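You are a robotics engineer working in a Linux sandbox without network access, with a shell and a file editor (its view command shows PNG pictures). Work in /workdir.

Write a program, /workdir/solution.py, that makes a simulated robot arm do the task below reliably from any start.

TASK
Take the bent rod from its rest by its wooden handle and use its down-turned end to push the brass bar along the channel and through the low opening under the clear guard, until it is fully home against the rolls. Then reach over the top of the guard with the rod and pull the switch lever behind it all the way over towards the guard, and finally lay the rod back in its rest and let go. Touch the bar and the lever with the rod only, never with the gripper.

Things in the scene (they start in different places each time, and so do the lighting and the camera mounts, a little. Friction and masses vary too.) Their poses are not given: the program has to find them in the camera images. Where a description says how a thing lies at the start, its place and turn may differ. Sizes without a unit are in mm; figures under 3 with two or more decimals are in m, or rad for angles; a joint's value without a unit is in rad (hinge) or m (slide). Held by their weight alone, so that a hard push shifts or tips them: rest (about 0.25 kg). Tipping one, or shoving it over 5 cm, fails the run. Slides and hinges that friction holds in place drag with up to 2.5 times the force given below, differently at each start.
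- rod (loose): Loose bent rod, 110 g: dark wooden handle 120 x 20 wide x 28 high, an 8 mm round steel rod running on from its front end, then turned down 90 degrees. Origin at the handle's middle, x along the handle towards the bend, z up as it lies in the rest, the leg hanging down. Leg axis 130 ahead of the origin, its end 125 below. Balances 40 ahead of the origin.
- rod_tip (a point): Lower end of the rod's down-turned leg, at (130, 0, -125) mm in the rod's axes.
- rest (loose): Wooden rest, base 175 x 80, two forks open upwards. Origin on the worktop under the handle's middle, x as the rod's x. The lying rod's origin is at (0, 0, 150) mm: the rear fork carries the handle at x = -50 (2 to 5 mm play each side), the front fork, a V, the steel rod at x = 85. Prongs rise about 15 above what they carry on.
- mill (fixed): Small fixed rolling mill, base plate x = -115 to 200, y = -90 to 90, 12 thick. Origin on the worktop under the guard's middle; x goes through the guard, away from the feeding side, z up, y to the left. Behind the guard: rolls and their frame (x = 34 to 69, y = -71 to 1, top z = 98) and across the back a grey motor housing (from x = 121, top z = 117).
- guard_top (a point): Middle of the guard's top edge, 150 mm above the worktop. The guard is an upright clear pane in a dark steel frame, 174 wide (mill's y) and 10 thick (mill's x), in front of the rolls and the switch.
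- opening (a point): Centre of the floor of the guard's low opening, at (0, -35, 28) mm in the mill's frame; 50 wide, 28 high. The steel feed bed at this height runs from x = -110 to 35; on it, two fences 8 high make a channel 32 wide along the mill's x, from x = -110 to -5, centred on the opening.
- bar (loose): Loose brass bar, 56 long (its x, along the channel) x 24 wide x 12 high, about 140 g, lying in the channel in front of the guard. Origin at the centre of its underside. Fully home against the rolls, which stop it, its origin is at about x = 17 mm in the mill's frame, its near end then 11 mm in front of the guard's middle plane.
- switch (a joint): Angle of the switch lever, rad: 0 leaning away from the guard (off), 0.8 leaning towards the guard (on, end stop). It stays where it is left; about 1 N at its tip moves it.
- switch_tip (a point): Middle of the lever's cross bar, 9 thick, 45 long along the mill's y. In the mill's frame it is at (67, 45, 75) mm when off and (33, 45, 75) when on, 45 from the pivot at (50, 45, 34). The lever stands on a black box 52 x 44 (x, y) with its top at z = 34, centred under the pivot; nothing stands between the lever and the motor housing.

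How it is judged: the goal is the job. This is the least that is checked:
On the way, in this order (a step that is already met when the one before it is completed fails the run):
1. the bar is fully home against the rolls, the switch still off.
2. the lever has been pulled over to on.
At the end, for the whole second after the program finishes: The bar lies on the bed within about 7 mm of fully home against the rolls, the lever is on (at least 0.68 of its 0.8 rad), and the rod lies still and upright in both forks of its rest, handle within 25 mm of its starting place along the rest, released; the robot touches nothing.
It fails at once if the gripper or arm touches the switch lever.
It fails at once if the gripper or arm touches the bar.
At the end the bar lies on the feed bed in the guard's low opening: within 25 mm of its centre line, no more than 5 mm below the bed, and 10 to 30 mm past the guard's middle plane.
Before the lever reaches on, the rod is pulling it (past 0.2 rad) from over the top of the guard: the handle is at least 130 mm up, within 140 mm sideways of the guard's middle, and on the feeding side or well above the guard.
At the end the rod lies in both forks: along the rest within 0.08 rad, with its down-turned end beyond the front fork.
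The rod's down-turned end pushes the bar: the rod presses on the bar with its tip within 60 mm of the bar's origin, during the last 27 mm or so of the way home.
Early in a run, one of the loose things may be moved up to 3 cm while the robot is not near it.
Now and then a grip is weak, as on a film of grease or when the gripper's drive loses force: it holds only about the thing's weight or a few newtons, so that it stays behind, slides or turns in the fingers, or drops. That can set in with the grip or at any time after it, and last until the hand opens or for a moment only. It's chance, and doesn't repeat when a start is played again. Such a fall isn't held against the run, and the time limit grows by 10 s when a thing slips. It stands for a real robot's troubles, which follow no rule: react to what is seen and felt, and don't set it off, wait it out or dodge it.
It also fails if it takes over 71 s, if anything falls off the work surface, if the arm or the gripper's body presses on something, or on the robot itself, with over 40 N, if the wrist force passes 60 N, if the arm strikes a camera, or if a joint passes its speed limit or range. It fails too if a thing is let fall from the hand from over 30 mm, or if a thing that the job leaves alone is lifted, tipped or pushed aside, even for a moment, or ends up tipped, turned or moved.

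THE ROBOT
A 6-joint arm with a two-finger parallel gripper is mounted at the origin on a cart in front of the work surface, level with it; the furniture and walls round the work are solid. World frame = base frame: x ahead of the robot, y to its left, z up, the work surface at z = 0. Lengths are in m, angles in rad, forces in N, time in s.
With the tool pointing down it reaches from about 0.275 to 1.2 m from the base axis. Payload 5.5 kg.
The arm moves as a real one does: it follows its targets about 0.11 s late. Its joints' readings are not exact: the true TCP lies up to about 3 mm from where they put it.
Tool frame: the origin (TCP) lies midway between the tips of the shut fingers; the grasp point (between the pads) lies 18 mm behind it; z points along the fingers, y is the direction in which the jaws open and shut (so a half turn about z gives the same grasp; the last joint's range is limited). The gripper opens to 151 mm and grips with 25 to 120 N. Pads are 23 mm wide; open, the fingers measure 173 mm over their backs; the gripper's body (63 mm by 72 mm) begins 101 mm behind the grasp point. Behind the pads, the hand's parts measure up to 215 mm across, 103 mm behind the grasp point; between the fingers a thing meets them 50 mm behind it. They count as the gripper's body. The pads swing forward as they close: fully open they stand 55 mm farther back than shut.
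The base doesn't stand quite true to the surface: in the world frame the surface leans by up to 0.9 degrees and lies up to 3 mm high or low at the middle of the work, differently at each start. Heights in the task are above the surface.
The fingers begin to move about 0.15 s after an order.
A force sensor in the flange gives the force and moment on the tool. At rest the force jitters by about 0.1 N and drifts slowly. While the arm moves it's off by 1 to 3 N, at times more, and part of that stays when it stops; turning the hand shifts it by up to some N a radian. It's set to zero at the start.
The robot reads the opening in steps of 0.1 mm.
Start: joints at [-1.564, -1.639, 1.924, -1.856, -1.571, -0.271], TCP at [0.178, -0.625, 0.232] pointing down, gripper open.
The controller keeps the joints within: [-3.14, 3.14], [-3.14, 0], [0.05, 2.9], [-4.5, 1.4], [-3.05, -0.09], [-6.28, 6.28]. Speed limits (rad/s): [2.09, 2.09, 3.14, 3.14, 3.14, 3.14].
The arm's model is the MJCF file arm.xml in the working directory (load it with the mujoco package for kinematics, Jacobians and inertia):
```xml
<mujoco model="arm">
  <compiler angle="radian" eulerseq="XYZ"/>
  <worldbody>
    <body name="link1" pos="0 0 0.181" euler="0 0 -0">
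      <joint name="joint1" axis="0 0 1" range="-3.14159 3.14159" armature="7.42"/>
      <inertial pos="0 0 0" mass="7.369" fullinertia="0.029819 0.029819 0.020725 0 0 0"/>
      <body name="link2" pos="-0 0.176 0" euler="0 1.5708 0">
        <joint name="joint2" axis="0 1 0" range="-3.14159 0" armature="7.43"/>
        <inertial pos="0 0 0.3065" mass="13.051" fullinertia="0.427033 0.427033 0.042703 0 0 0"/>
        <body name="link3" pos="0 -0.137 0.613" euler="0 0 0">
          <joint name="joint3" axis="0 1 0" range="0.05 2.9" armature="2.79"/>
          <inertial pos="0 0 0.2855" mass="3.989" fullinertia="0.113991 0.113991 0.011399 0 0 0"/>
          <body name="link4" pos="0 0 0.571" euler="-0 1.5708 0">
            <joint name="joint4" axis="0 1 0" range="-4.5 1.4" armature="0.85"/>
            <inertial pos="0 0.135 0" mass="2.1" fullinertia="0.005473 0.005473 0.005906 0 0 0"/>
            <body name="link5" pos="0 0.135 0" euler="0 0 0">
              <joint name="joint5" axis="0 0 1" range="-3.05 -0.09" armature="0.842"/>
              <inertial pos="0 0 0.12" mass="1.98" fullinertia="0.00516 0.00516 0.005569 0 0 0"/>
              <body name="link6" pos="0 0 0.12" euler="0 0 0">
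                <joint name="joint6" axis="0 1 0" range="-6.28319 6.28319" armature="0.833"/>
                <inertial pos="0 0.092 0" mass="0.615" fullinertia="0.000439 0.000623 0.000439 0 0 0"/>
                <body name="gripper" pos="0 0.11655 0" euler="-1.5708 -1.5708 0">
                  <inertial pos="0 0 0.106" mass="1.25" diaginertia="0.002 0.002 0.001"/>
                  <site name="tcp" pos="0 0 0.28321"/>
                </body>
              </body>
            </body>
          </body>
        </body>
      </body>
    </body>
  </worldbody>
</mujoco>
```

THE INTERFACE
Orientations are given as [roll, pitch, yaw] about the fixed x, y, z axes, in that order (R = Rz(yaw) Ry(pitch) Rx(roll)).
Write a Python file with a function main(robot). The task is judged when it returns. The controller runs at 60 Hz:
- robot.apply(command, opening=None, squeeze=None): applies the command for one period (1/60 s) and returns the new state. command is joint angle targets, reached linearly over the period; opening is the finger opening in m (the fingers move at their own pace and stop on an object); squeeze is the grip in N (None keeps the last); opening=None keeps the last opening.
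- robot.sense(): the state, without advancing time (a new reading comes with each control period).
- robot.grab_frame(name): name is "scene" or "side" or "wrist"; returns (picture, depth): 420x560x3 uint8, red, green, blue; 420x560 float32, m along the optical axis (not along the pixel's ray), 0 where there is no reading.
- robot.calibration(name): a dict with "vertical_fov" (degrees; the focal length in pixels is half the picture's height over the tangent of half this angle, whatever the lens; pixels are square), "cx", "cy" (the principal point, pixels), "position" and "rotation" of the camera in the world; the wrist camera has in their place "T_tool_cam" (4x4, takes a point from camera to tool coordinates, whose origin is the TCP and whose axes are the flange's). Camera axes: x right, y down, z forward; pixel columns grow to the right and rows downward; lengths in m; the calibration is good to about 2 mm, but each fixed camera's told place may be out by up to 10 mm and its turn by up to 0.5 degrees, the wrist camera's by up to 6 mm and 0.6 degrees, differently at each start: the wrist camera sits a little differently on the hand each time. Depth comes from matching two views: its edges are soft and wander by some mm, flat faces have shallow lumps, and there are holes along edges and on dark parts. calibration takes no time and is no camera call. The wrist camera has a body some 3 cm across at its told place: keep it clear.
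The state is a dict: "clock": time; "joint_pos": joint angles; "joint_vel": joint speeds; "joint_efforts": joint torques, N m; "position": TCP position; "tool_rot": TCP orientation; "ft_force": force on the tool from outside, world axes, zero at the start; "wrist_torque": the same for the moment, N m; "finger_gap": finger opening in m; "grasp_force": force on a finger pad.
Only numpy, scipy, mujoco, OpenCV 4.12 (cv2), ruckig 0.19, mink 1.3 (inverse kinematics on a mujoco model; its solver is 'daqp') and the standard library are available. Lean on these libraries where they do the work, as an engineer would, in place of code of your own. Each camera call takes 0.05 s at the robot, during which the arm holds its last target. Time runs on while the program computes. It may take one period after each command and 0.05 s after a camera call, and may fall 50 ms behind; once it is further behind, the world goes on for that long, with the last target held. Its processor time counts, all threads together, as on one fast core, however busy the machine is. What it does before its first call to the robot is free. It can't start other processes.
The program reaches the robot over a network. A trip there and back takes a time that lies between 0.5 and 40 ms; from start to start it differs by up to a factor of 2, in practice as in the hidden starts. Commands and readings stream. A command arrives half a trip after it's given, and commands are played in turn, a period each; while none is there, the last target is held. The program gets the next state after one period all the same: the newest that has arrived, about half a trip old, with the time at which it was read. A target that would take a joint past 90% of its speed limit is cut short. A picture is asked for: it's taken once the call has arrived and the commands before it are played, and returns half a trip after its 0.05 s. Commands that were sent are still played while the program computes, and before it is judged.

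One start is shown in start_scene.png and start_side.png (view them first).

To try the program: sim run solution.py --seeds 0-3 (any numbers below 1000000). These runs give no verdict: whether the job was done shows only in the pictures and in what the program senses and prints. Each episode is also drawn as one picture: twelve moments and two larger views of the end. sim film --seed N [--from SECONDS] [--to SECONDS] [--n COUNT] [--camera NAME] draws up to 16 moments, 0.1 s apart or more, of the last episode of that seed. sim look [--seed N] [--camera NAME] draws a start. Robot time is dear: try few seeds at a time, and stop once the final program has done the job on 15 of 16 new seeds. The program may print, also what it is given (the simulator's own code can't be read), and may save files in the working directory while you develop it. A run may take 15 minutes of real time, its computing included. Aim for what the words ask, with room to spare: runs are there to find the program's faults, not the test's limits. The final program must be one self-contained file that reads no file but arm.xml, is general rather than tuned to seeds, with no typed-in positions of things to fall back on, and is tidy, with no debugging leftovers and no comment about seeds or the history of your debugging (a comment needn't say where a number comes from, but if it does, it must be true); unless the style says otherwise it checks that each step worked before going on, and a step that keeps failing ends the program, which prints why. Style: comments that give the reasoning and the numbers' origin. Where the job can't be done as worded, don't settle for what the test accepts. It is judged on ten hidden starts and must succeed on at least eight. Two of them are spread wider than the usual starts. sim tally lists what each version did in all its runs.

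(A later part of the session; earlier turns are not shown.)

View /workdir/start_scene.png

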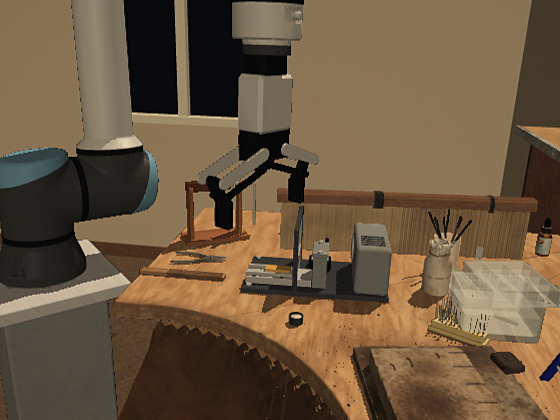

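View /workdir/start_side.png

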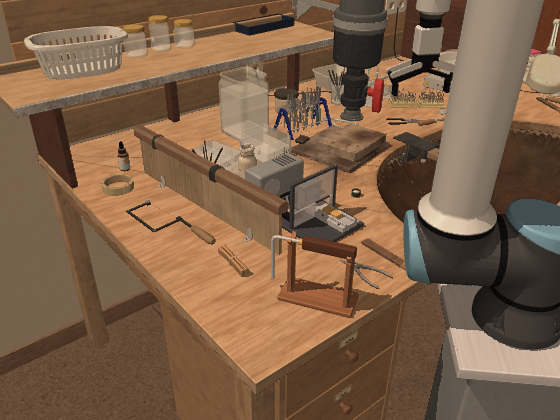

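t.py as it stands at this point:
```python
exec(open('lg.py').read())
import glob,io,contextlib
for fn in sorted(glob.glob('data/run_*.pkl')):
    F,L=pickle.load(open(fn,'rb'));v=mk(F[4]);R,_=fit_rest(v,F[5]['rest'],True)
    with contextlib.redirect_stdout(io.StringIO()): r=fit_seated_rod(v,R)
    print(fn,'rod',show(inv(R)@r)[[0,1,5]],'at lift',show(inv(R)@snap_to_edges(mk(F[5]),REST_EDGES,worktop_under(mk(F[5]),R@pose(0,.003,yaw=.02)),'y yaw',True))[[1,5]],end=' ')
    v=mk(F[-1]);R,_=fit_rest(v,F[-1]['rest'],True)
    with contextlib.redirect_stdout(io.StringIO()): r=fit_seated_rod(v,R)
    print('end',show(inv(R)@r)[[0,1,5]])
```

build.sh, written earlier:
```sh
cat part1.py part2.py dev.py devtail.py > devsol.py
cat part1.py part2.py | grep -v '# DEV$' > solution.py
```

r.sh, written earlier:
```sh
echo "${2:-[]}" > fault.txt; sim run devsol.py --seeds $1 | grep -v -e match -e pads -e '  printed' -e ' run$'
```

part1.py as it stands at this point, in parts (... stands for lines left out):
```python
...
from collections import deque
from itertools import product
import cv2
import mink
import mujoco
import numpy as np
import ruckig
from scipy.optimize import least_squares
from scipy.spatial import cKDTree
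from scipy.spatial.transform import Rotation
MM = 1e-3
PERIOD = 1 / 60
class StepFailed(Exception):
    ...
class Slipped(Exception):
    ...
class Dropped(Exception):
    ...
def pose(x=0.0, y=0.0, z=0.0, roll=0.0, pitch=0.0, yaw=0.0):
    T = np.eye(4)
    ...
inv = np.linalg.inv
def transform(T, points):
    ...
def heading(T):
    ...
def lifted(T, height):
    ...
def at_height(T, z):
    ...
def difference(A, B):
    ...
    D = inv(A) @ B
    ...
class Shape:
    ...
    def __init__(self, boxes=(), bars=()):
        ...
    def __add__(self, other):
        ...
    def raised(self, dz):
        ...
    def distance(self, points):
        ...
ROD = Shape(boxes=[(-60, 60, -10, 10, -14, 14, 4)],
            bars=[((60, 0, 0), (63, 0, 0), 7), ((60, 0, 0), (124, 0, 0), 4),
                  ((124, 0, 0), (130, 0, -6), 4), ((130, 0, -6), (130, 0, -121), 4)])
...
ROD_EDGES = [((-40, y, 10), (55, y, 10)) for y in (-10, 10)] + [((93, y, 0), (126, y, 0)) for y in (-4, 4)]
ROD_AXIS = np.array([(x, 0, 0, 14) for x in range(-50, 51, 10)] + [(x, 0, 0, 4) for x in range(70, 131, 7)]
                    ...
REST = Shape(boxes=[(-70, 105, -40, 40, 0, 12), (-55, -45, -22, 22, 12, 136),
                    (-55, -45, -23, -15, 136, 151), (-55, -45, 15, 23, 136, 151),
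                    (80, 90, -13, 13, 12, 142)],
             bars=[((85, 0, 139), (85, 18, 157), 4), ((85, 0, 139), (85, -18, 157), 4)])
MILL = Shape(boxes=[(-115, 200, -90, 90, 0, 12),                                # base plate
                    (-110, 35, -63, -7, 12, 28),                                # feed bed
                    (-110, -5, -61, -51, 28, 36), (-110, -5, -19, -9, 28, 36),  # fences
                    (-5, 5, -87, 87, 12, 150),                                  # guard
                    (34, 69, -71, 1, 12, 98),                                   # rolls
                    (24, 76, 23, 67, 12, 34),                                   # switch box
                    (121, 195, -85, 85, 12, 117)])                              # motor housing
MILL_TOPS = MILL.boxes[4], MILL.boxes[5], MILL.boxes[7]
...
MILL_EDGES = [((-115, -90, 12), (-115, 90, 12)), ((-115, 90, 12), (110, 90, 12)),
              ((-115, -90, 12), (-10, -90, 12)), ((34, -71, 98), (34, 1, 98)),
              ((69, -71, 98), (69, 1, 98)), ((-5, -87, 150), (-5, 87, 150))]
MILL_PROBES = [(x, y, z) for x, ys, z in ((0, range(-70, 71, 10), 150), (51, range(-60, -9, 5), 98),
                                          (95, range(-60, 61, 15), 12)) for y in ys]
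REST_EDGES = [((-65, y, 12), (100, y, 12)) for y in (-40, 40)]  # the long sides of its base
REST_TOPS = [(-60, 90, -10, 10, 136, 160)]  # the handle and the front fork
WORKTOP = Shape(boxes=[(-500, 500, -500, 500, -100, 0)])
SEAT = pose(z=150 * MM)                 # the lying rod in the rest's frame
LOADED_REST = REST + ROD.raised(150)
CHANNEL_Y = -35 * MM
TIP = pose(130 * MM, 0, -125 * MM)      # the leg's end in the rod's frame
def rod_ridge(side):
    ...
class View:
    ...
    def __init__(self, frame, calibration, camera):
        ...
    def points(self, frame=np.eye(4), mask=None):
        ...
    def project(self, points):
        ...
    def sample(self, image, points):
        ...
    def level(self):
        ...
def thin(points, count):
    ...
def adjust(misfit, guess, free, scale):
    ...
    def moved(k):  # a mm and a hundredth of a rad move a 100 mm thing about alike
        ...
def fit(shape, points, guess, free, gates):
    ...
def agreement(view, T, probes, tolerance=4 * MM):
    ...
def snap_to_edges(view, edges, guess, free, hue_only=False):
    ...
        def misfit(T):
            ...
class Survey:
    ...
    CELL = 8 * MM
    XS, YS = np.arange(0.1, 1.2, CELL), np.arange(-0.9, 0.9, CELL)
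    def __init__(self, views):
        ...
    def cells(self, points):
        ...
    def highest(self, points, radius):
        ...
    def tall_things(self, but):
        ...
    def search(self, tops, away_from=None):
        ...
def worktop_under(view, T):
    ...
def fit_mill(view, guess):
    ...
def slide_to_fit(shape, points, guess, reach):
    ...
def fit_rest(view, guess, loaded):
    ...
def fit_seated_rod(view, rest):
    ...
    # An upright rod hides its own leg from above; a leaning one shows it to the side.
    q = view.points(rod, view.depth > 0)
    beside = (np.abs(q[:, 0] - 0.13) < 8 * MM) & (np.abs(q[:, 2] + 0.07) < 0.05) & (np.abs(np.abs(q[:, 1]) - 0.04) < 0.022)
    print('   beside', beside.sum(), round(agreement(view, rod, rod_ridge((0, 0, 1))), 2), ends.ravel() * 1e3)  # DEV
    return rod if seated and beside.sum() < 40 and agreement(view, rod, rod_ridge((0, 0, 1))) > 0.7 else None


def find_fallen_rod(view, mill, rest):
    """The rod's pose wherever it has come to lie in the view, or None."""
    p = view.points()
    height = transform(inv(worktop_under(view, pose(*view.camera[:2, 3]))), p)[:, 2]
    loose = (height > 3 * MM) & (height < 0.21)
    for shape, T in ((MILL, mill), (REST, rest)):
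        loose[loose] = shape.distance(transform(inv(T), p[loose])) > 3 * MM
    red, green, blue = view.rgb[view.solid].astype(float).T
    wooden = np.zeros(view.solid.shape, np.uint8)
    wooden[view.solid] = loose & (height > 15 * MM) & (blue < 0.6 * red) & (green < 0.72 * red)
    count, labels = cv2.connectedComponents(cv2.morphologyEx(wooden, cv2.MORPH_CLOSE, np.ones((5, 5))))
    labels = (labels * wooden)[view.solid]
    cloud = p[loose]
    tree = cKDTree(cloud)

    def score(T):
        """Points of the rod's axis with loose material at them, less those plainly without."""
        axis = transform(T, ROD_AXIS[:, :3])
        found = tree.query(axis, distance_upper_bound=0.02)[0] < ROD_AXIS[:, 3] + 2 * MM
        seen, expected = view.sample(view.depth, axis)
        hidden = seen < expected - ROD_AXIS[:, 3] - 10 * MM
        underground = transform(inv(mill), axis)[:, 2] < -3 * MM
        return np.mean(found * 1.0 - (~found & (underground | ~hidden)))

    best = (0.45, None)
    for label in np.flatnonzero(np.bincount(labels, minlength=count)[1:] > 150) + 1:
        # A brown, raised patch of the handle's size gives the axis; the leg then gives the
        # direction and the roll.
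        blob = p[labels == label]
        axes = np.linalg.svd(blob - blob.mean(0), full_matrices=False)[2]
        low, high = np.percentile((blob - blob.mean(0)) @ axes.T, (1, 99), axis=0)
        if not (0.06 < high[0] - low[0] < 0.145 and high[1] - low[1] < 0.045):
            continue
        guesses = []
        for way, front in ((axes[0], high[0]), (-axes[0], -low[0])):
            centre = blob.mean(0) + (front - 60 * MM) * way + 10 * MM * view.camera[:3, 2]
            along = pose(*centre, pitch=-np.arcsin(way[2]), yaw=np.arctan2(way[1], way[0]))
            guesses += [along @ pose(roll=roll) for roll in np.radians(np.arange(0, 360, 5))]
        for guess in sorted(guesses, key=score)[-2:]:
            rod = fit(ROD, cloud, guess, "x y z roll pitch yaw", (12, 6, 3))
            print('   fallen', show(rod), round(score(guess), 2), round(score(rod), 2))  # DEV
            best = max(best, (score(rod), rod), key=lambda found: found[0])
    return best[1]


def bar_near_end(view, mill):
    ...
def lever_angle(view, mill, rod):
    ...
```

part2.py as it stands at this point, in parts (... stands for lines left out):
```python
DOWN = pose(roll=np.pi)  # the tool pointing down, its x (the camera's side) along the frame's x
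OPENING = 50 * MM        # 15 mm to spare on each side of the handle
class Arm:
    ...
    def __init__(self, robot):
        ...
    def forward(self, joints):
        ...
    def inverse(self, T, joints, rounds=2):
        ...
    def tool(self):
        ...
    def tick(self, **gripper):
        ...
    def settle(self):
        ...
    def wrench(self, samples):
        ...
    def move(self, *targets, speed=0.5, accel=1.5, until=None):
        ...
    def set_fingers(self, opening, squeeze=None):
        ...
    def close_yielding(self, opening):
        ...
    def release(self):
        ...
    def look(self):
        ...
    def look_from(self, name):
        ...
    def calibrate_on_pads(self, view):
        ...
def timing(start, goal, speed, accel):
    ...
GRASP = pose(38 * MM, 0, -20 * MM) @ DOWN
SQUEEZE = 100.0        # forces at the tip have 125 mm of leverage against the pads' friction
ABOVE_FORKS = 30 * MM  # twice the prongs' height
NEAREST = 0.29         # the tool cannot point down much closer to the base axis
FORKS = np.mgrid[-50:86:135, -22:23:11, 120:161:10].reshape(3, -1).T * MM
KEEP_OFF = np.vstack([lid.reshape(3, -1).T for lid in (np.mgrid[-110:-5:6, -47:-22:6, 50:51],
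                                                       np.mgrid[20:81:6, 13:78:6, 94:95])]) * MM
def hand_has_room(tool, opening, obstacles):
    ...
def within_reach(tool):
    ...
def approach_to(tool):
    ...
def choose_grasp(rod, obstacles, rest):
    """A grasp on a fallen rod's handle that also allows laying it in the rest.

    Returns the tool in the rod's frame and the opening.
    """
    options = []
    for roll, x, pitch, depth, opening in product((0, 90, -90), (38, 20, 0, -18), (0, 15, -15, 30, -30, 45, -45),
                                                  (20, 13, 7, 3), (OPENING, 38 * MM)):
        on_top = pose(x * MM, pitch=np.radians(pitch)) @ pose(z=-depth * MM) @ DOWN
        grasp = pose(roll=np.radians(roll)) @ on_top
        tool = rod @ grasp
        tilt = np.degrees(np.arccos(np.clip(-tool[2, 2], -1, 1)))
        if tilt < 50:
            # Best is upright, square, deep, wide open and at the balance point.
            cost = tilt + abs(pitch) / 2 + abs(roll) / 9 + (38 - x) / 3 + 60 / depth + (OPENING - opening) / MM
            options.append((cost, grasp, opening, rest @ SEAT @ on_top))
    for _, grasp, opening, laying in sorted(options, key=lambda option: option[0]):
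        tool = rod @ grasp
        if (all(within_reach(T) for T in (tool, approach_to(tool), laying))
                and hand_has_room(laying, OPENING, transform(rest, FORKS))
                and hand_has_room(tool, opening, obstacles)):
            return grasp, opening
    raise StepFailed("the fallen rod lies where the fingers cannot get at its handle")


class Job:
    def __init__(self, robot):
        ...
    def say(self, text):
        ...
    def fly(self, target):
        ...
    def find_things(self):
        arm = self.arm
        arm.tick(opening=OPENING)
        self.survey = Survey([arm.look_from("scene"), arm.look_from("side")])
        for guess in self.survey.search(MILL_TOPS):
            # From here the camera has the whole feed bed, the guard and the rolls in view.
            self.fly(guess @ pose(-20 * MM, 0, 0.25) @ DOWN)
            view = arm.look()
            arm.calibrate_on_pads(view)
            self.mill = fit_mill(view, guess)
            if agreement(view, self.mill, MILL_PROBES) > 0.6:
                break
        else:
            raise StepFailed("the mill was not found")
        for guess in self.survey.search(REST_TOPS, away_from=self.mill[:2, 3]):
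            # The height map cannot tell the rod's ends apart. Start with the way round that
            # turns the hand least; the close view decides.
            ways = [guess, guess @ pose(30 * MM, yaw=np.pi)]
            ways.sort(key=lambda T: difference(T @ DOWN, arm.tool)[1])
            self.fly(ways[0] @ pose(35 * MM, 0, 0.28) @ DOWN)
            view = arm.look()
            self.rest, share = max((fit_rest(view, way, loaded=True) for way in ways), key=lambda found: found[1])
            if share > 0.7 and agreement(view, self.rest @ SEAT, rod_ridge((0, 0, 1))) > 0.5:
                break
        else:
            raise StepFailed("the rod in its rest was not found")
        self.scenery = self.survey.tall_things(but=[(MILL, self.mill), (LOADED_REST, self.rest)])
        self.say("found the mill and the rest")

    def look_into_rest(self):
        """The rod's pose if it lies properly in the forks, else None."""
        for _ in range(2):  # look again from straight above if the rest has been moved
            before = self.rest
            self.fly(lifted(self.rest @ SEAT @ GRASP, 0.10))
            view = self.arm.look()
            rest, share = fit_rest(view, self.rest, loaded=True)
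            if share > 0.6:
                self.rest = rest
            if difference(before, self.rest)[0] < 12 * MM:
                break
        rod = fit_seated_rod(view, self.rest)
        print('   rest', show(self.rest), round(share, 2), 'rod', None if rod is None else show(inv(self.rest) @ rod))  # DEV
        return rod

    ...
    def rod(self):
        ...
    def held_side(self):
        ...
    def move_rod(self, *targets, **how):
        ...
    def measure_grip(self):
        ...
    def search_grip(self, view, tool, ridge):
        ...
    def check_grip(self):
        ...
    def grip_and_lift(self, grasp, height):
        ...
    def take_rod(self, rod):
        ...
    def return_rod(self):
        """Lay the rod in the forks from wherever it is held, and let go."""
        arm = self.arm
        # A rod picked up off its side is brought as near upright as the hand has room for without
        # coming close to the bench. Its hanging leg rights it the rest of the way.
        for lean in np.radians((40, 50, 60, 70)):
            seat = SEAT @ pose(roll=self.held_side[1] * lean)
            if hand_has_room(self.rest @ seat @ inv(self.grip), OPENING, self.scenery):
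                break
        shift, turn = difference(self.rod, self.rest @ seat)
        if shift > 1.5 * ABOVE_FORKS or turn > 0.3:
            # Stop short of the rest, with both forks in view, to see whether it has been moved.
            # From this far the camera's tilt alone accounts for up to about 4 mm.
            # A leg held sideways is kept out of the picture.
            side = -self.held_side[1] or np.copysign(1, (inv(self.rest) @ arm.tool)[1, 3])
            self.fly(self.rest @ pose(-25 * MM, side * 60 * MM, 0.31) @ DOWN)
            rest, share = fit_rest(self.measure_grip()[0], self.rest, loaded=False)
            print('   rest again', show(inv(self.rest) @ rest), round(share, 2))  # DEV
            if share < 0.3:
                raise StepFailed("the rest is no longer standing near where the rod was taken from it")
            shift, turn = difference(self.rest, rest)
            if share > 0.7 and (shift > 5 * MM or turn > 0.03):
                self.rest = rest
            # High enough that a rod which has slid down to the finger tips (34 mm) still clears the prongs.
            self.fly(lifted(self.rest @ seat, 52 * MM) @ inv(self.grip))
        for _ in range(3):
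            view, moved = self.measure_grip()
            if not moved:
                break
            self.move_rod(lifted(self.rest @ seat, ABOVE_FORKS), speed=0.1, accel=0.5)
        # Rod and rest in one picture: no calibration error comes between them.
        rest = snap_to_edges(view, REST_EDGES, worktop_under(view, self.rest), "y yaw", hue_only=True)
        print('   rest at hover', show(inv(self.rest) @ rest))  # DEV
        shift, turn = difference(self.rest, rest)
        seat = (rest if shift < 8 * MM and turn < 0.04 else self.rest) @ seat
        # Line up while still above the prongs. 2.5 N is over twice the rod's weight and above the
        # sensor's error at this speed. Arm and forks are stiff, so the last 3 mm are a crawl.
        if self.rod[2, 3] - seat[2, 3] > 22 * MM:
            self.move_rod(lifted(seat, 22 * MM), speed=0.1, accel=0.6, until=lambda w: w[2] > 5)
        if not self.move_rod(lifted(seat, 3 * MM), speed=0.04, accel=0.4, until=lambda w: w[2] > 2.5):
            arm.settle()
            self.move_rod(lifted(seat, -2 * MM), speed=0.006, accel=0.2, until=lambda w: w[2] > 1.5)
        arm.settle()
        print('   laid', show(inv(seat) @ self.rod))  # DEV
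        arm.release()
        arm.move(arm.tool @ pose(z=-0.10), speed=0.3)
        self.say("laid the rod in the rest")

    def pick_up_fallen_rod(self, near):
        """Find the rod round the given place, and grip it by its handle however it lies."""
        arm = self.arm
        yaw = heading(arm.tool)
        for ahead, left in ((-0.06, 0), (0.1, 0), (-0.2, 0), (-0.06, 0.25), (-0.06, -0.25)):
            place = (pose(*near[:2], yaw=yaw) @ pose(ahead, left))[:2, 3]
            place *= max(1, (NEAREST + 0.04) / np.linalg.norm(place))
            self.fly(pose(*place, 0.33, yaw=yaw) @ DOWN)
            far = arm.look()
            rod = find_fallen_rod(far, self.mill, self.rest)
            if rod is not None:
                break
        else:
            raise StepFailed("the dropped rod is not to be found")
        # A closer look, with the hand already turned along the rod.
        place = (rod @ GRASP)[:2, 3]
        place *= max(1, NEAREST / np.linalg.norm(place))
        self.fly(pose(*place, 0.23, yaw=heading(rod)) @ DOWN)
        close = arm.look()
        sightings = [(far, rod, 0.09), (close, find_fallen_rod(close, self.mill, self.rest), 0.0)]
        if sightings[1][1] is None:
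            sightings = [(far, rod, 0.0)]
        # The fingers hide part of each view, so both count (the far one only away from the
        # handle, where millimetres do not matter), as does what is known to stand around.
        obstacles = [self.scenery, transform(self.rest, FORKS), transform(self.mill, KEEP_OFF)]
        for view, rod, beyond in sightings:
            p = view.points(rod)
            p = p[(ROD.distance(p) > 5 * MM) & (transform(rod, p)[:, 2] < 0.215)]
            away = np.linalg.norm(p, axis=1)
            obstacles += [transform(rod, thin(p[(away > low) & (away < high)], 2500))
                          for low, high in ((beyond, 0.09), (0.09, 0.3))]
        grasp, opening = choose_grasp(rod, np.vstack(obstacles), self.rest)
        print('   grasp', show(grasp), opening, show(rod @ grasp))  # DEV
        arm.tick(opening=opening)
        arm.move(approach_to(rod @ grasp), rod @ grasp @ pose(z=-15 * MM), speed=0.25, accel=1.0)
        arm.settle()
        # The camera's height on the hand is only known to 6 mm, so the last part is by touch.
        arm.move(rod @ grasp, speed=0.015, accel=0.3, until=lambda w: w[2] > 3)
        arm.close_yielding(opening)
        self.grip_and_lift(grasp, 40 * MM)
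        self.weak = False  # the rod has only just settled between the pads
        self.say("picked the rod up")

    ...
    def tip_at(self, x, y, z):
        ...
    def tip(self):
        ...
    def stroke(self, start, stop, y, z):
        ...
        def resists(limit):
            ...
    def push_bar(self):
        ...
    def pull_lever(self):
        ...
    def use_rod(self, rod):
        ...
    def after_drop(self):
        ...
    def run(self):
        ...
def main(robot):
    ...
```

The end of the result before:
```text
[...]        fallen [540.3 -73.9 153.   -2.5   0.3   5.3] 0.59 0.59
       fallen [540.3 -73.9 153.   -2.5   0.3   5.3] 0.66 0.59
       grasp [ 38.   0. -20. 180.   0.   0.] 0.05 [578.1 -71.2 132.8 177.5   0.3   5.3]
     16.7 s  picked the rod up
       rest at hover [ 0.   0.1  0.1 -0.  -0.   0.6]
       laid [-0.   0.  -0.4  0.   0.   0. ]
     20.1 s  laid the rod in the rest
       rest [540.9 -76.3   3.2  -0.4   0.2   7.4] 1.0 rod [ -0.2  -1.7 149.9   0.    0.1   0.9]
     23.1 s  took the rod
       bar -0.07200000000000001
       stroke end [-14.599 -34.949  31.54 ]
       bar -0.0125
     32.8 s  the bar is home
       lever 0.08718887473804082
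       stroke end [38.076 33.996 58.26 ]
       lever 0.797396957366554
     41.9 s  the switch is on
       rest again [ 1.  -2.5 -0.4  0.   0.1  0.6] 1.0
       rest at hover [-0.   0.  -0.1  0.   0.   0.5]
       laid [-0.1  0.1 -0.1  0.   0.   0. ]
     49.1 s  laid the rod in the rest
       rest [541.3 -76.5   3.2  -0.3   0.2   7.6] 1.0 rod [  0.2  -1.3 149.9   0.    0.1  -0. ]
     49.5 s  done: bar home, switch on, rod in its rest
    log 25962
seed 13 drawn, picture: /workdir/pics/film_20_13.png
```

```bash
cd /workdir; python - <<'E'
def rep(a,b,n=1):
    global s
    assert s.count(a)==n,(s.count(a),a)
    s=s.replace(a,b)
s=open('part1.py').read()
rep("def find_fallen_rod(view, mill, rest):","def find_fallen_rod(view, mill, rest, scenery):")
rep('''    red, green, blue =''','''    loose[loose] = np.isinf(cKDTree(scenery).query(p[loose], distance_upper_bound=25 * MM)[0])
    red, green, blue =''')
rep("best = (0.45, None)","best = (0.4, None)")
open('part1.py','w').write(s)
s=open('part2.py').read()
rep("find_fallen_rod(far, self.mill, self.rest)","find_fallen_rod(far, self.mill, self.rest, self.scenery)")
rep("find_fallen_rod(close, self.mill, self.rest)","find_fallen_rod(close, self.mill, self.rest, self.scenery)")
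rep('''        self.scenery = self.survey.tall_things(but=[(MILL, self.mill), (LOADED_REST, self.rest)])
''','''        self.scenery = self.survey.tall_things(but=[(MILL, self.mill)] + [(LOADED_REST, way) for way in ways])
''')
rep('''                break
        shift, turn = difference(self.rod, self.rest @ seat)''','''                break
        print('   lean', lean) if self.held_side[1] else 0  # DEV
        shift, turn = difference(self.rod, self.rest @ seat)''')
open('part2.py','w').write(s)
E
sh build.sh; cat >> devsol.py <<'E'
_pb=Job.push_bar;first=[1]
def pb(s):
    if first:
        first.pop();T=s.mill@pose(-.26,-.03,.11,roll=1.0)
        s.fly(T@inv(s.grip));s.arm.settle();s.arm.set_fingers(.035);s.arm.set_fingers(0.)
    _pb(s)
Job.push_bar=pb
E
sh r.sh 11 | grep -v beside
```

```text
seed 11: ran (62.01 s, 1.97 s of it while the program computed)
  peaks (forces smoothed over 0.04 s; joint_speed as a share of its limit): {'wrist_N': 6.24, 'joint_speed': 0.54}
      3.5 s  found the mill and the rest
       rest [526.8 -84.3  -6.7  -1.2  -0.2  -2. ] 1.0 rod [ -0.2  -0.2 150.4   0.    0.    0.3]
      7.1 s  took the rod
       grip [ 40.2   0.   -9.8 180.    2.9   0. ] 0.53 0.025498 98
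       bar -0.07050000000000001
     14.1 s  the rod slipped in the fingers: back to the rest for a fresh grip
       rest again [-0.9 -2.7 -1.3 -0.   0.1  0.4] 1.0
       rest at hover [ 0.   0.1  0.2 -0.  -0.   0.4]
       laid [ 0.  -0.1  9.3  0.   0.  -0. ]
     21.5 s  laid the rod in the rest
       rest [526.7 -86.4  -6.8  -1.2  -0.2   1. ] 0.99 rod None
       fallen [529.  -85.  143.4  -0.3   0.3   0.1] 0.5 0.5
       fallen [529.  -85.  143.4  -0.3   0.3   0.1] 0.5 0.5
       fallen [527.9 -84.1 143.7  -0.5   0.    1.4] 0.41 0.53
       fallen [527.9 -84.1 143.7  -0.5   0.    1.4] 0.62 0.53
       grasp [ 38.   0. -20. 180.   0.   0.] 0.05 [565.9 -83.3 123.7 179.5   0.    1.4]
     29.6 s  picked the rod up
       rest at hover [-0.   0.3  0.3 -0.  -0.   0.2]
       laid [-0.   0.   0.5  0.   0.  -0. ]
     32.8 s  laid the rod in the rest
       rest [525.7 -86.3  -6.7  -1.2  -0.2   0.8] 1.0 rod [  0.7  -0.8 150.5   0.    0.    0.3]
     35.7 s  took the rod
       bar -0.07
       stroke end [-13.032 -34.983  31.591]
       bar -0.0115
     45.3 s  the bar is home
       lever 0.08193345286423831
       stroke end [39.074 33.999 58.144]
       lever 0.7907623938673263
     53.1 s  the switch is on
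       rest again [-0.7 -2.3 -1.4  0.   0.   0.3] 1.0
       rest at hover [ 0.   0.1  0.1 -0.  -0.   0.3]
       laid [-0.  -0.   0.6  0.   0.   0. ]
     60.1 s  laid the rod in the rest
       rest [525.4 -86.5  -6.6  -1.2  -0.2   0.8] 1.0 rod [ -0.5  -1.  150.5  -0.   -0.    0.6]
     60.4 s  done: bar home, switch on, rod in its rest
    log 61796
seed 11 drawn, picture: /workdir/pics/film_21_11.png
```

```bash
cd /workdir; python - <<'E'
exec(open('lg.py').read())
F,L=load('61796')
i=[k for k,f in enumerate(F) if f['st']['clock']>21.5][0];v=mk(F[i]);R,_=fit_rest(v,F[i]['rest'],True);fit_seated_rod(v,R);sheet(F,[6,i-1,i,i+1])
E
sed -i 's/s.arm.set_fingers(.035);s.arm.set_fingers(0.)/s.arm.set_fingers(.09);s.arm.set_fingers(.09);s.arm.set_fingers(0.)/; s/roll=1.0/roll=.6/' devsol.py; sh r.sh 11
```

View /workdir/pics/m.png

```text
   beside 53 1.0 [-48.427   4.847   2.363  86.487   0.44    0.439]
seed 11: ran (17.14 s, 1.29 s of it while the program computed)
  peaks (forces smoothed over 0.04 s; joint_speed as a share of its limit): {'wrist_N': 3.51, 'joint_speed': 0.61}
      3.5 s  found the mill and the rest
       beside 0 1.0 [-49.812  -0.61    0.481  85.184   0.355   0.388]
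       rest [526.7 -84.6  -6.8  -1.1  -0.2  -2. ] 1.0 rod [  0.2  -0.3 150.4  -0.    0.    0.4]
      7.1 s  took the rod
     12.1 s  the rod is out of the fingers
       fallen [594.1 -95.3  25.   -0.9 -83.9 -80.9] 0.16 0.03
       fallen [594.1 -95.2  25.3   0.5 -84.2 -82.4] 0.16 0.03
       fallen [ 277.9 -174.6    1.    89.4    0.3  -48. ] 0.94 1.0
       fallen [ 277.8 -175.     1.    89.5    0.4  -47.8] 1.0 1.0
       fallen [ 278.7 -174.9    2.2   89.2    0.2  -47.6] 0.94 1.0
       fallen [ 278.9 -174.8    2.3   89.3    0.2  -47.6] 1.0 1.0
    Stopped: the fallen rod lies where the fingers cannot get at its handle
    log 61796
seed 11 drawn, picture: /workdir/pics/film_22_11.png
```

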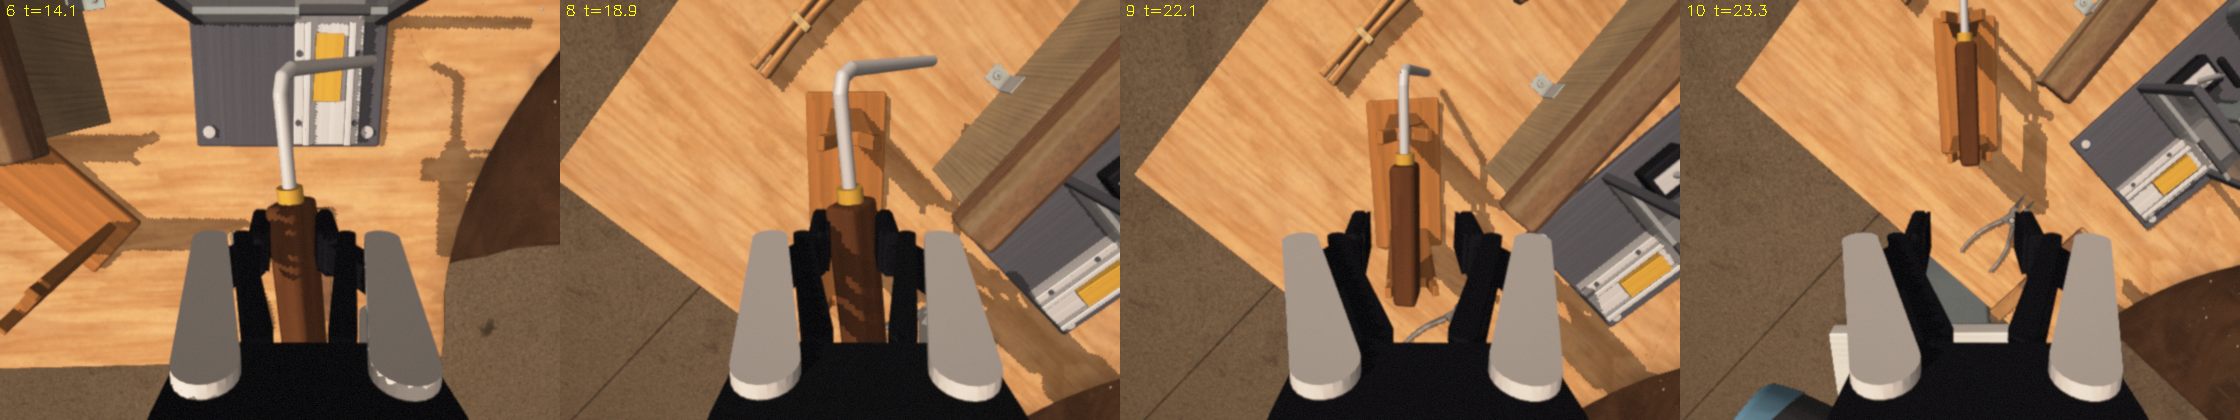

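```bash
cd /workdir; cat > t.py <<'E'
exec(open('lg.py').read())
F,L=load('61796');sheet(F,[len(F)-2,len(F)-1],cols=2)
f=F[-1];v=mk(f);rod=find_fallen_rod(v,f['mill'],f['rest'],np.zeros((1,3)))
p=v.points(rod);p=p[(ROD.distance(p)>5*MM)]
for x in (38,20,0,-18,-35):
    o=[]
    for z in range(-40,41,5):
        m=(abs(p[:,0]-x*MM)<.013)&(abs(p[:,2]-z*MM)<.0025)&(abs(p[:,1])<.05)
        o.append(np.sort(p[m,1])[-2]*1e3 if m.sum()>1 else np.nan)
    print(x,np.round(o))
E
python t.py
```

View /workdir/pics/m.png

```text
   fallen [ 278.7 -174.9    2.2   89.2    0.2  -47.6] 0.94 1.0
   fallen [ 278.9 -174.8    2.3   89.3    0.2  -47.6] 1.0 1.0
38 [-8. -8. -7. -8. -5. nan nan nan nan nan nan nan  1.  2.  2.  2. -2.]
20 [-8. -8. -8. -8. -5. nan nan nan nan nan nan nan  1.  1.  2.  1. -1.]
0 [-2. -5. -8. -8. -6. nan nan nan nan nan nan nan  1.  2.  1.  2.  1.]
-18 [-2. -2. -5. -7. -5. nan nan nan nan nan nan nan  0.  2.  1.  1.  0.]
-35 [-5. -2. -2. -8. -3. nan nan nan nan nan nan nan -1.  0.  1.  1. -1.]
```

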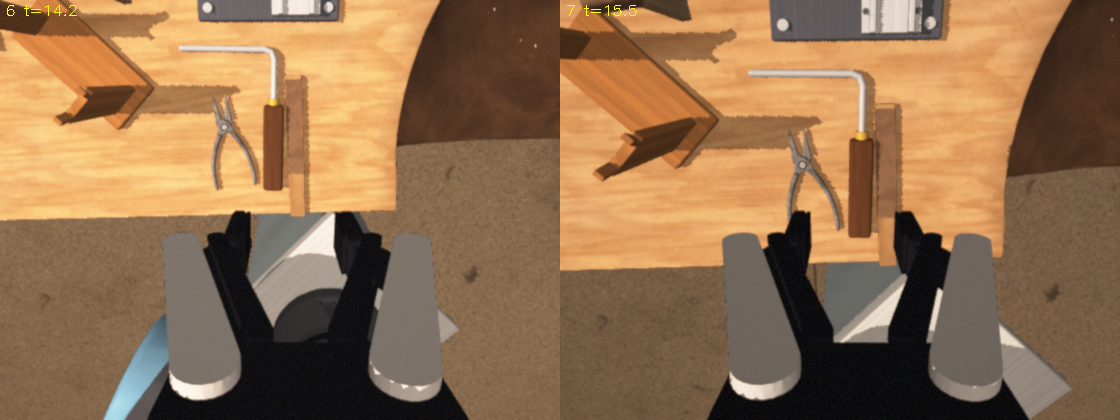

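```bash
cd /workdir; tail -8 devsol.py > hook.txt; python - <<'E'
def rep(a,b,n=1):
    global s
    assert s.count(a)==n,(s.count(a),a)
    s=s.replace(a,b)
s=open('part2.py').read()
rep("(20, 13, 7, 3), (OPENING","(20, 13, 7, 3, 0, -4), (OPENING")
rep("60 / depth +","(20 - depth) ** 2 / 15 +")
rep('''        # The camera's height on the hand is only known to 6 mm, so the last part is by touch.
        arm.move(rod @ grasp, speed=0.015''','''        # The camera's height on the hand is only known to 6 mm, so the last part is by touch.
        arm.move(rod @ grasp @ pose(z=4 * MM), speed=0.015''')
a=s.index("        for _ in range(2):  # look again from straight");b=s.index("        print('   rest', show")
s=s[:a]+'''        for _ in range(2):  # a second look if the rest has been moved, or the rod may still be swinging
            before = self.rest
            self.fly(lifted(self.rest @ SEAT @ GRASP, 0.10))
            view = self.arm.look()
            rest, share = fit_rest(view, self.rest, loaded=True)
            if share > 0.6:
                self.rest = rest
            rod = fit_seated_rod(view, self.rest)
            if rod is not None and difference(before, self.rest)[0] < 12 * MM:
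                break
            for _ in range(30):
                self.arm.tick()
'''+s[b:]
open('part2.py','w').write(s)
E
cat hook.txt; sh build.sh; cat hook.txt >> devsol.py; sh r.sh 11
```

```text
    pickle.dump((r.frames,r.log),open(f'data/run_{key}.pkl','wb'))
_pb=Job.push_bar;first=[1]
def pb(s):
    if first:
        first.pop();T=s.mill@pose(-.26,-.03,.11,roll=.6)
        s.fly(T@inv(s.grip));s.arm.settle();s.arm.set_fingers(.09);s.arm.set_fingers(.09);s.arm.set_fingers(0.)
    _pb(s)
Job.push_bar=pb
seed 11: stopped at 81.00 s: out of time (81.0 s, 1.76 s of it while the program computed)
  peaks (forces smoothed over 0.04 s; joint_speed as a share of its limit): {'wrist_N': 13.62, 'joint_speed': 0.64}
      3.5 s  found the mill and the rest
       beside 0 0.97 [-49.835  -0.37    0.516  85.164   0.129   0.612]
       rest [527.2 -84.1  -6.8  -1.1  -0.3  -2. ] 1.0 rod [  0.2  -0.2 150.6   0.   -0.    0.2]
      7.0 s  took the rod
     12.0 s  the rod is out of the fingers
       fallen [594.3 -96.9  33.4  10.4 -87.4 -88.7] 0.19 0.19
       fallen [ 594.2  -96.3   33.    64.4  -89.5 -142.6] 0.19 0.22
       fallen [ 278.6 -174.4    0.9   89.2    0.1  -48.2] 1.0 1.0
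       fallen [ 278.5 -174.5    0.9   89.2    0.1  -48.2] 1.0 1.0
       fallen [ 279.6 -175.4    2.1   89.     0.   -47.5] 1.0 1.0
       fallen [ 279.5 -175.2    2.1   89.     0.1  -47.6] 1.0 1.0
       grasp [38.  4.  0. 90.  0.  0.] 0.05 [ 305.3 -203.4    6.1  179.     0.   -47.5]
     21.2 s  picked the rod up
       lean 0.6981317007977318
       rest again [-0.5 -2.3 -1.2  0.   0.1  0.2] 1.0
       rest at hover [-0.   1.2  2.4  0.1 -0.7  0.7]
       laid [ 0.   1.2  1.5 -0.  -0.   0. ]
     28.4 s  laid the rod in the rest
       beside 0 1.0 [-53.157   2.451   1.451  81.837   2.072   0.252]
       rest [527.6 -83.1  -6.8  -1.2  -0.2  -1.4] 1.0 rod [ -3.2   2.3 151.   -0.    0.5  -0.2]
     32.2 s  took the rod
       bar -0.07
       grip [ 38.8  -0.  -19.5 180.   -2.    0. ] 0.91 0.01891 39
     37.5 s  the rod slipped in the fingers: back to the rest for a fresh grip
       rest again [-1.3 -2.2 -1.3 -0.   0.1  0.3] 1.0
       rest at hover [-0.   0.6  0.1  0.1 -0.   0.3]
       laid [-0.  -0.   0.6  0.   0.   0. ]
     45.6 s  laid the rod in the rest
       beside 0 1.0 [-50.396  -1.409   0.665  84.598  -0.08    0.508]
       rest [527.1 -83.1  -6.8  -1.2  -0.2  -1.4] 1.0 rod [ -0.4  -0.9 150.6   0.    0.1   0.6]
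     48.6 s  took the rod
       bar -0.0615
       grip [ 38.6  -0.  -19.5 180.   -2.4   0. ] 0.97 0.018666 44
     53.9 s  the rod slipped in the fingers: back to the rest for a fresh grip
       rest again [-0.3 -2.2 -1.3 -0.   0.1  0.3] 1.0
       rest at hover [-0.   0.5  0.1  0.  -0.   0.4]
       laid [-0.  -0.   0.6  0.   0.   0. ]
     61.9 s  laid the rod in the rest
       beside 0 1.0 [-50.533  -1.341   0.533  84.463  -0.211   0.361]
       rest [527.2 -83.1  -6.8  -1.2  -0.3  -1.3] 1.0 rod [ -0.5  -0.9 150.5   0.    0.1   0.5]
     65.1 s  took the rod
       bar -0.0565
       grip [ 38.8  -0.  -19.3 180.   -2.1   0. ] 0.94 0.01952 18
       grip [ 39.4  -0.  -18.4 180.   -3.    0. ] 0.94 0.016836 102
       stroke end [-12.973 -34.962  31.055]
       bar -0.0115
     74.0 s  the bar is home
       lever 0.08566671961416589
       stroke end [39.5   33.997 58.225]
    ^^^^^^^^^^^^^^^^
      File "/workdir/devsol.py", line 761, in move_rod
        return self.arm.move(*(T @ inv(self.grip) for T in targets), **how)
               ~~~~~~~~~~~~~^^^^^^^^^^^^^^^^^^^^^^^^^^^^^^^^^^^^^^^^^^^^^^^
      File "/workdir/devsol.py", line 525, in move
        self.tick()
        ~~~~~~~~~^^
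      File "/workdir/devsol.py", line 483, in tick
        self.state = self.robot.apply(self.command, **gripper)
                     ~~~~~~~~~~~~~~~~^^^^^^^^^^^^^^^^^^^^^^^^^
      File "/workdir/devsol.py", line 1088, in apply
        st=s.r.apply(q,**k);s.log.append(dict(st,cmd=np.array(q)));s.last=st;return st
    Over: ended
    
    log 61796
seed 11 drawn, picture: /workdir/pics/film_23_11.png
```

```bash
cd /workdir; python - <<'E'
exec(open('lg.py').read())
F,L=load('61796');M=F[-1]['mill']
t=np.array([l['clock'] for l in L]);f=np.array([l['grasp_force'] for l in L]);g=np.array([l['finger_gap'] for l in L])
trace(L,M,35.4,39.6,7);print();trace(L,M,52.6,55,7);print();trace(L,M,68.8,73,7)
idx=[i for i,x in enumerate(F) if 36<x['st']['clock']<38 or 69.5<x['st']['clock']<73];sheet(F,idx[:8])
E
```

View /workdir/pics/m.png

```text
35.41 [-61.8 -15.   63.3] [ 0.7  0.6 -2.5] [ 0.09 -0.07  0.  ] 18.9 39
35.52 [-75.1 -27.4  57.7] [-0.   0.5 -1.8] [-0.14  0.2   0.01] 18.9 39
35.64 [-81.8 -33.8  54.8] [-0.4  0.1 -1.4] [-0.12  0.18  0.01] 18.9 39
35.76 [-82.9 -34.9  54.4] [ 1.1  0.7 -0.9] [0.02 0.02 0.01] 18.9 39
35.96 [-83.  -35.   54.4] [ 1.2  0.8 -0.9] [ 0.05 -0.01  0.01] 18.9 39
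36.08 [-82.9 -35.   53.8] [ 1.   0.4 -0.1] [ 0.04 -0.    0.01] 18.9 39
36.19 [-82.8 -35.   50.1] [ 1.1  0.7 -0.4] [ 0.04 -0.    0.01] 18.9 39
36.31 [-82.9 -35.   44.4] [ 0.6  0.6 -0.6] [ 0.04 -0.01  0.  ] 18.9 39
36.42 [-82.9 -35.   38.5] [ 0.8  0.8 -0.8] [ 0.04 -0.02 -0.  ] 18.9 39
36.54 [-83.  -34.9  33.3] [ 0.9  0.7 -1.4] [ 0.05 -0.    0.01] 18.9 39
36.66 [-83.1 -34.9  31.4] [ 0.9  1.1 -0.6] [ 0.05 -0.02  0.01] 18.9 39
36.77 [-82.9 -35.   31.2] [ 1.2  1.  -0.7] [ 0.04 -0.01  0.01] 18.9 39
36.89 [-82.7 -34.9  31.2] [ 0.8  0.8 -1. ] [0.04 0.07 0.01] 18.9 39
37.01 [-79.9 -34.9  31.2] [ 0.1  0.8 -1.5] [0.04 0.07 0.  ] 18.9 39
37.12 [-74.6 -35.   31.3] [ 0.4  0.3 -0.8] [0.06 0.11 0.01] 18.9 39
37.24 [-68.8 -35.   31.2] [ 0.6  0.7 -0.2] [0.03 0.03 0.01] 18.9 39
37.36 [-63.8 -35.   31.3] [1.1 1.1 0.1] [ 0.04  0.   -0.  ] 18.9 39
37.48 [-62.1 -35.   31.3] [-0.2  1.4 -0.5] [0.03 0.11 0.02] 18.9 39
37.68 [-61.9 -35.   31.3] [-0.3  1.3 -0.1] [0.03 0.14 0.01] 18.9 39
37.80 [-62.  -34.9  31.9] [ 0.9  1.3 -1.7] [ 0.04 -0.01  0.01] 18.9 39
37.92 [-62.2 -35.   37.1] [ 1.1  0.3 -2.3] [ 0.04 -0.01 -0.  ] 18.9 39
38.03 [-62.1 -35.1  49. ] [ 0.1  0.6 -2.1] [ 0.04 -0.    0.01] 18.9 39
38.15 [-61.9 -35.4  67.6] [ 1.3  0.9 -2.7] [ 0.05 -0.01  0.01] 18.9 39
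38.27 [-61.6 -35.7  93. ] [ 0.2  0.9 -2.8] [0.04 0.01 0.01] 18.9 39
38.38 [-61.  -36.1 123.1] [ 0.9  1.1 -1. ] [ 0.04 -0.   -0.01] 18.9 39
38.50 [-60.5 -36.6 151.4] [ 0.2  0.8 -0.8] [ 0.05 -0.01  0.  ] 18.9 39
38.62 [-60.3 -36.8 173.5] [ 1.   1.3 -0.2] [ 0.04 -0.01  0.  ] 18.9 39
38.73 [-60.3 -37.  188.7] [ 1.   0.3 -1.1] [0.01 0.   0.01] 18.9 39
38.85 [-60.2 -35.  197.2] [ 1.5 -0.6  0.7] [-0.1  -0.02  0.  ] 18.9 39
38.97 [-60.4 -26.5 199.8] [ 1.2 -0.5 -0.9] [-0.12 -0.03  0.  ] 18.9 39
39.08 [-60.9 -10.1 200.5] [ 2.2 -0.4 -1. ] [-0.12  0.01 -0.  ] 18.9 39
39.20 [-61.7  14.3 201.3] [ 1.4  0.8 -1.1] [-0.12 -0.   -0.  ] 18.9 39
39.32 [-63.5  46.5 202.3] [ 1.6  1.5 -0.1] [-0.07 -0.    0.01] 18.9 39
39.43 [-66.5  83.6 203.6] [ 1.1  2.2 -0.8] [0.04 0.02 0.  ] 18.9 39
39.55 [-70.6 121.4 204.8] [ 1.   2.9 -1.4] [ 0.05  0.02 -0.  ] 18.9 39

52.70 [-74.  -35.   45.8] [ 0.6  0.8 -1. ] [0.05 0.03 0.  ] 18.7 44
52.82 [-74. -35.  40.] [ 1.1  1.  -0.8] [0.04 0.02 0.01] 18.7 44
52.93 [-74.1 -34.9  34.5] [ 0.6  0.3 -0.9] [0.04 0.01 0.01] 18.7 44
53.05 [-74.2 -34.9  32.2] [ 0.7  0.7 -1. ] [0.04 0.03 0.  ] 18.7 44
53.17 [-74.1 -35.   31.9] [ 0.8  0.7 -0.2] [0.04 0.01 0.01] 18.7 44
53.28 [-74.  -34.9  31.9] [ 0.8  0.5 -0.4] [0.05 0.07 0.  ] 18.7 44
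53.40 [-71.7 -34.9  31.9] [-0.5  0.4 -0.2] [0.04 0.11 0.01] 18.7 44
53.52 [-66.5 -35.   32. ] [-0.  -0.1 -0.5] [ 0.06  0.03 -0.  ] 18.7 44
53.63 [-60.9 -35.   31.9] [-1.4  1.8  0.6] [-0.    0.69  0.01] 18.7 44
53.75 [-56.8 -35.   32. ] [ 0.3  0.5 -0.8] [0.03 0.04 0.  ] 18.7 44
53.95 [-55.9 -35.   32. ] [-0.8  0.8 -0.2] [0.02 0.18 0.01] 18.7 44
54.07 [-55.9 -35.   32. ] [-0.3  0.8 -0.8] [0.01 0.09 0.  ] 18.7 44
54.18 [-56.1 -34.9  33.5] [ 0.8  1.  -2. ] [0.04 0.02 0.01] 18.7 44
54.30 [-56.2 -35.   40.5] [-0.2  1.4 -2.8] [0.04 0.02 0.01] 18.7 44
54.42 [-56.  -35.2  54.3] [-0.   1.  -2.7] [0.04 0.03 0.  ] 18.7 44
54.53 [-55.8 -35.5  74.9] [ 0.8  0.7 -2. ] [ 0.04  0.03 -0.01] 18.7 44
54.65 [-55.4 -35.8 102.1] [ 1.6  0.4 -0.7] [0.04 0.02 0.  ] 18.7 44
54.77 [-54.9 -36.3 132.4] [ 1.5  0.4 -1.1] [0.04 0.02 0.  ] 18.7 44
54.88 [-54.5 -36.6 159.2] [ 2.  -0.2 -1.7] [ 0.05  0.03 -0.  ] 18.7 44
55.00 [-54.3 -36.9 179.5] [ 1.6  1.6 -1.2] [0.04 0.04 0.01] 18.7 44

68.87 [-68.6 -35.   54.6] [ 0.8  0.5 -0.6] [0.04 0.03 0.01] 19.5 18
68.98 [-68.4 -35.   51.9] [ 1.2  0.4 -0.3] [0.04 0.02 0.  ] 19.5 18
69.10 [-68.5 -35.   46.5] [0.7 0.6 0.3] [0.05 0.01 0.01] 19.5 18
69.22 [-68.6 -35.   40.6] [ 1.3  1.1 -0.3] [0.04 0.01 0.01] 19.5 18
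69.33 [-68.7 -35.   35. ] [ 1.1  0.7 -1.1] [ 0.05  0.02 -0.  ] 19.5 18
69.45 [-68.8 -34.9  32. ] [ 1.   0.7 -1. ] [0.05 0.02 0.01] 19.5 18
69.57 [-68.7 -34.9  31.7] [ 1.1  0.6 -0.6] [0.05 0.02 0.01] 19.5 18
69.68 [-68.6 -34.9  31.7] [ 0.6  0.3 -1.1] [ 0.05  0.06 -0.  ] 19.5 18
69.80 [-66.8 -34.9  31.6] [ 0.3  0.6 -0.2] [ 0.05  0.14 -0.  ] 19.5 18
69.92 [-61.9 -35.   31.7] [ 0.6  0.5 -0.5] [0.04 0.02 0.01] 19.5 18
70.03 [-56.1 -35.   31.7] [ 1.   0.3 -0.4] [ 0.04  0.06 -0.  ] 19.5 18
70.15 [-50.3 -35.   31.7] [ 0.5  0.7 -1. ] [0.03 0.17 0.01] 19.5 18
70.27 [-45.5 -35.   31.7] [0.7 0.8 0.1] [0.04 0.04 0.01] 19.5 18
70.38 [-44.  -35.   31.7] [0.3 0.8 0.1] [0.03 0.11 0.  ] 19.5 18
70.58 [-43.9 -35.   31.7] [0.  0.9 0.3] [0.02 0.18 0.01] 19.5 18
70.70 [-42.8 -35.   31.8] [-0.4  0.8  0.5] [0.03 0.27 0.01] 19.5 18
70.82 [-38.  -35.   32.5] [ 0.1  1.3 -0.3] [0.04 0.23 0.  ] 19.5 18
70.93 [-31.5 -35.   33.5] [-0.   0.8 -0.4] [ 0.03  0.22 -0.  ] 19.5 18
71.05 [-24.9 -35.   34.4] [ 0.3  0.8 -1. ] [0.04 0.19 0.  ] 16.8 102
71.17 [-18.6 -35.   35.3] [ 0.3  0.4 -1.2] [ 0.03  0.19 -0.  ] 16.8 102
71.28 [-15.3 -35.   35.8] [-0.2  0.3 -0.9] [0.02 0.21 0.02] 16.8 102
71.48 [-14.7 -35.   35.9] [-0.4  0.3 -1. ] [0.03 0.28 0.  ] 16.8 102
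71.60 [-14.6 -35.   35.9] [-0.3  0.3 -0.8] [0.02 0.3  0.  ] 16.8 102
71.72 [-14. -35.  36.] [-0.1  0.6 -0.6] [0.02 0.29 0.01] 16.8 102
71.83 [-13.  -35.   36.2] [ 0.1  0.5 -0.8] [0.02 0.3  0.01] 16.8 102
71.95 [-11.9 -35.   36.5] [-0.1  0.5 -0.7] [0.03 0.3  0.01] 16.8 102
72.07 [-10.8 -35.   36.7] [ 0.1  0.7 -0.5] [0.02 0.3  0.01] 16.8 102
72.18 [ -9.7 -35.   37. ] [ 0.3 -0.1 -0.4] [0.02 0.31 0.  ] 16.8 102
72.30 [ -8.6 -35.   37.2] [-0.1  0.3 -1.2] [0.02 0.31 0.  ] 16.8 102
72.42 [ -7.5 -35.   37.4] [-0.8  0.1 -1.1] [0.01 0.65 0.01] 16.8 102
72.53 [ -6.6 -35.   37.6] [-2.2  0.6 -0.1] [-0.08  1.28 -0.01] 16.8 102
72.65 [ -5.8 -35.   37.6] [-3.2  0.5  0.5] [-0.16  1.93 -0.02] 16.8 102
72.85 [ -6.6 -34.9  37.2] [-0.9  0.8 -0.6] [-0.03  0.81 -0.  ] 16.8 102
72.97 [ -6.8 -35.   37.3] [-0.4  0.5 -0.2] [-0.03  0.58 -0.01] 16.8 102
```

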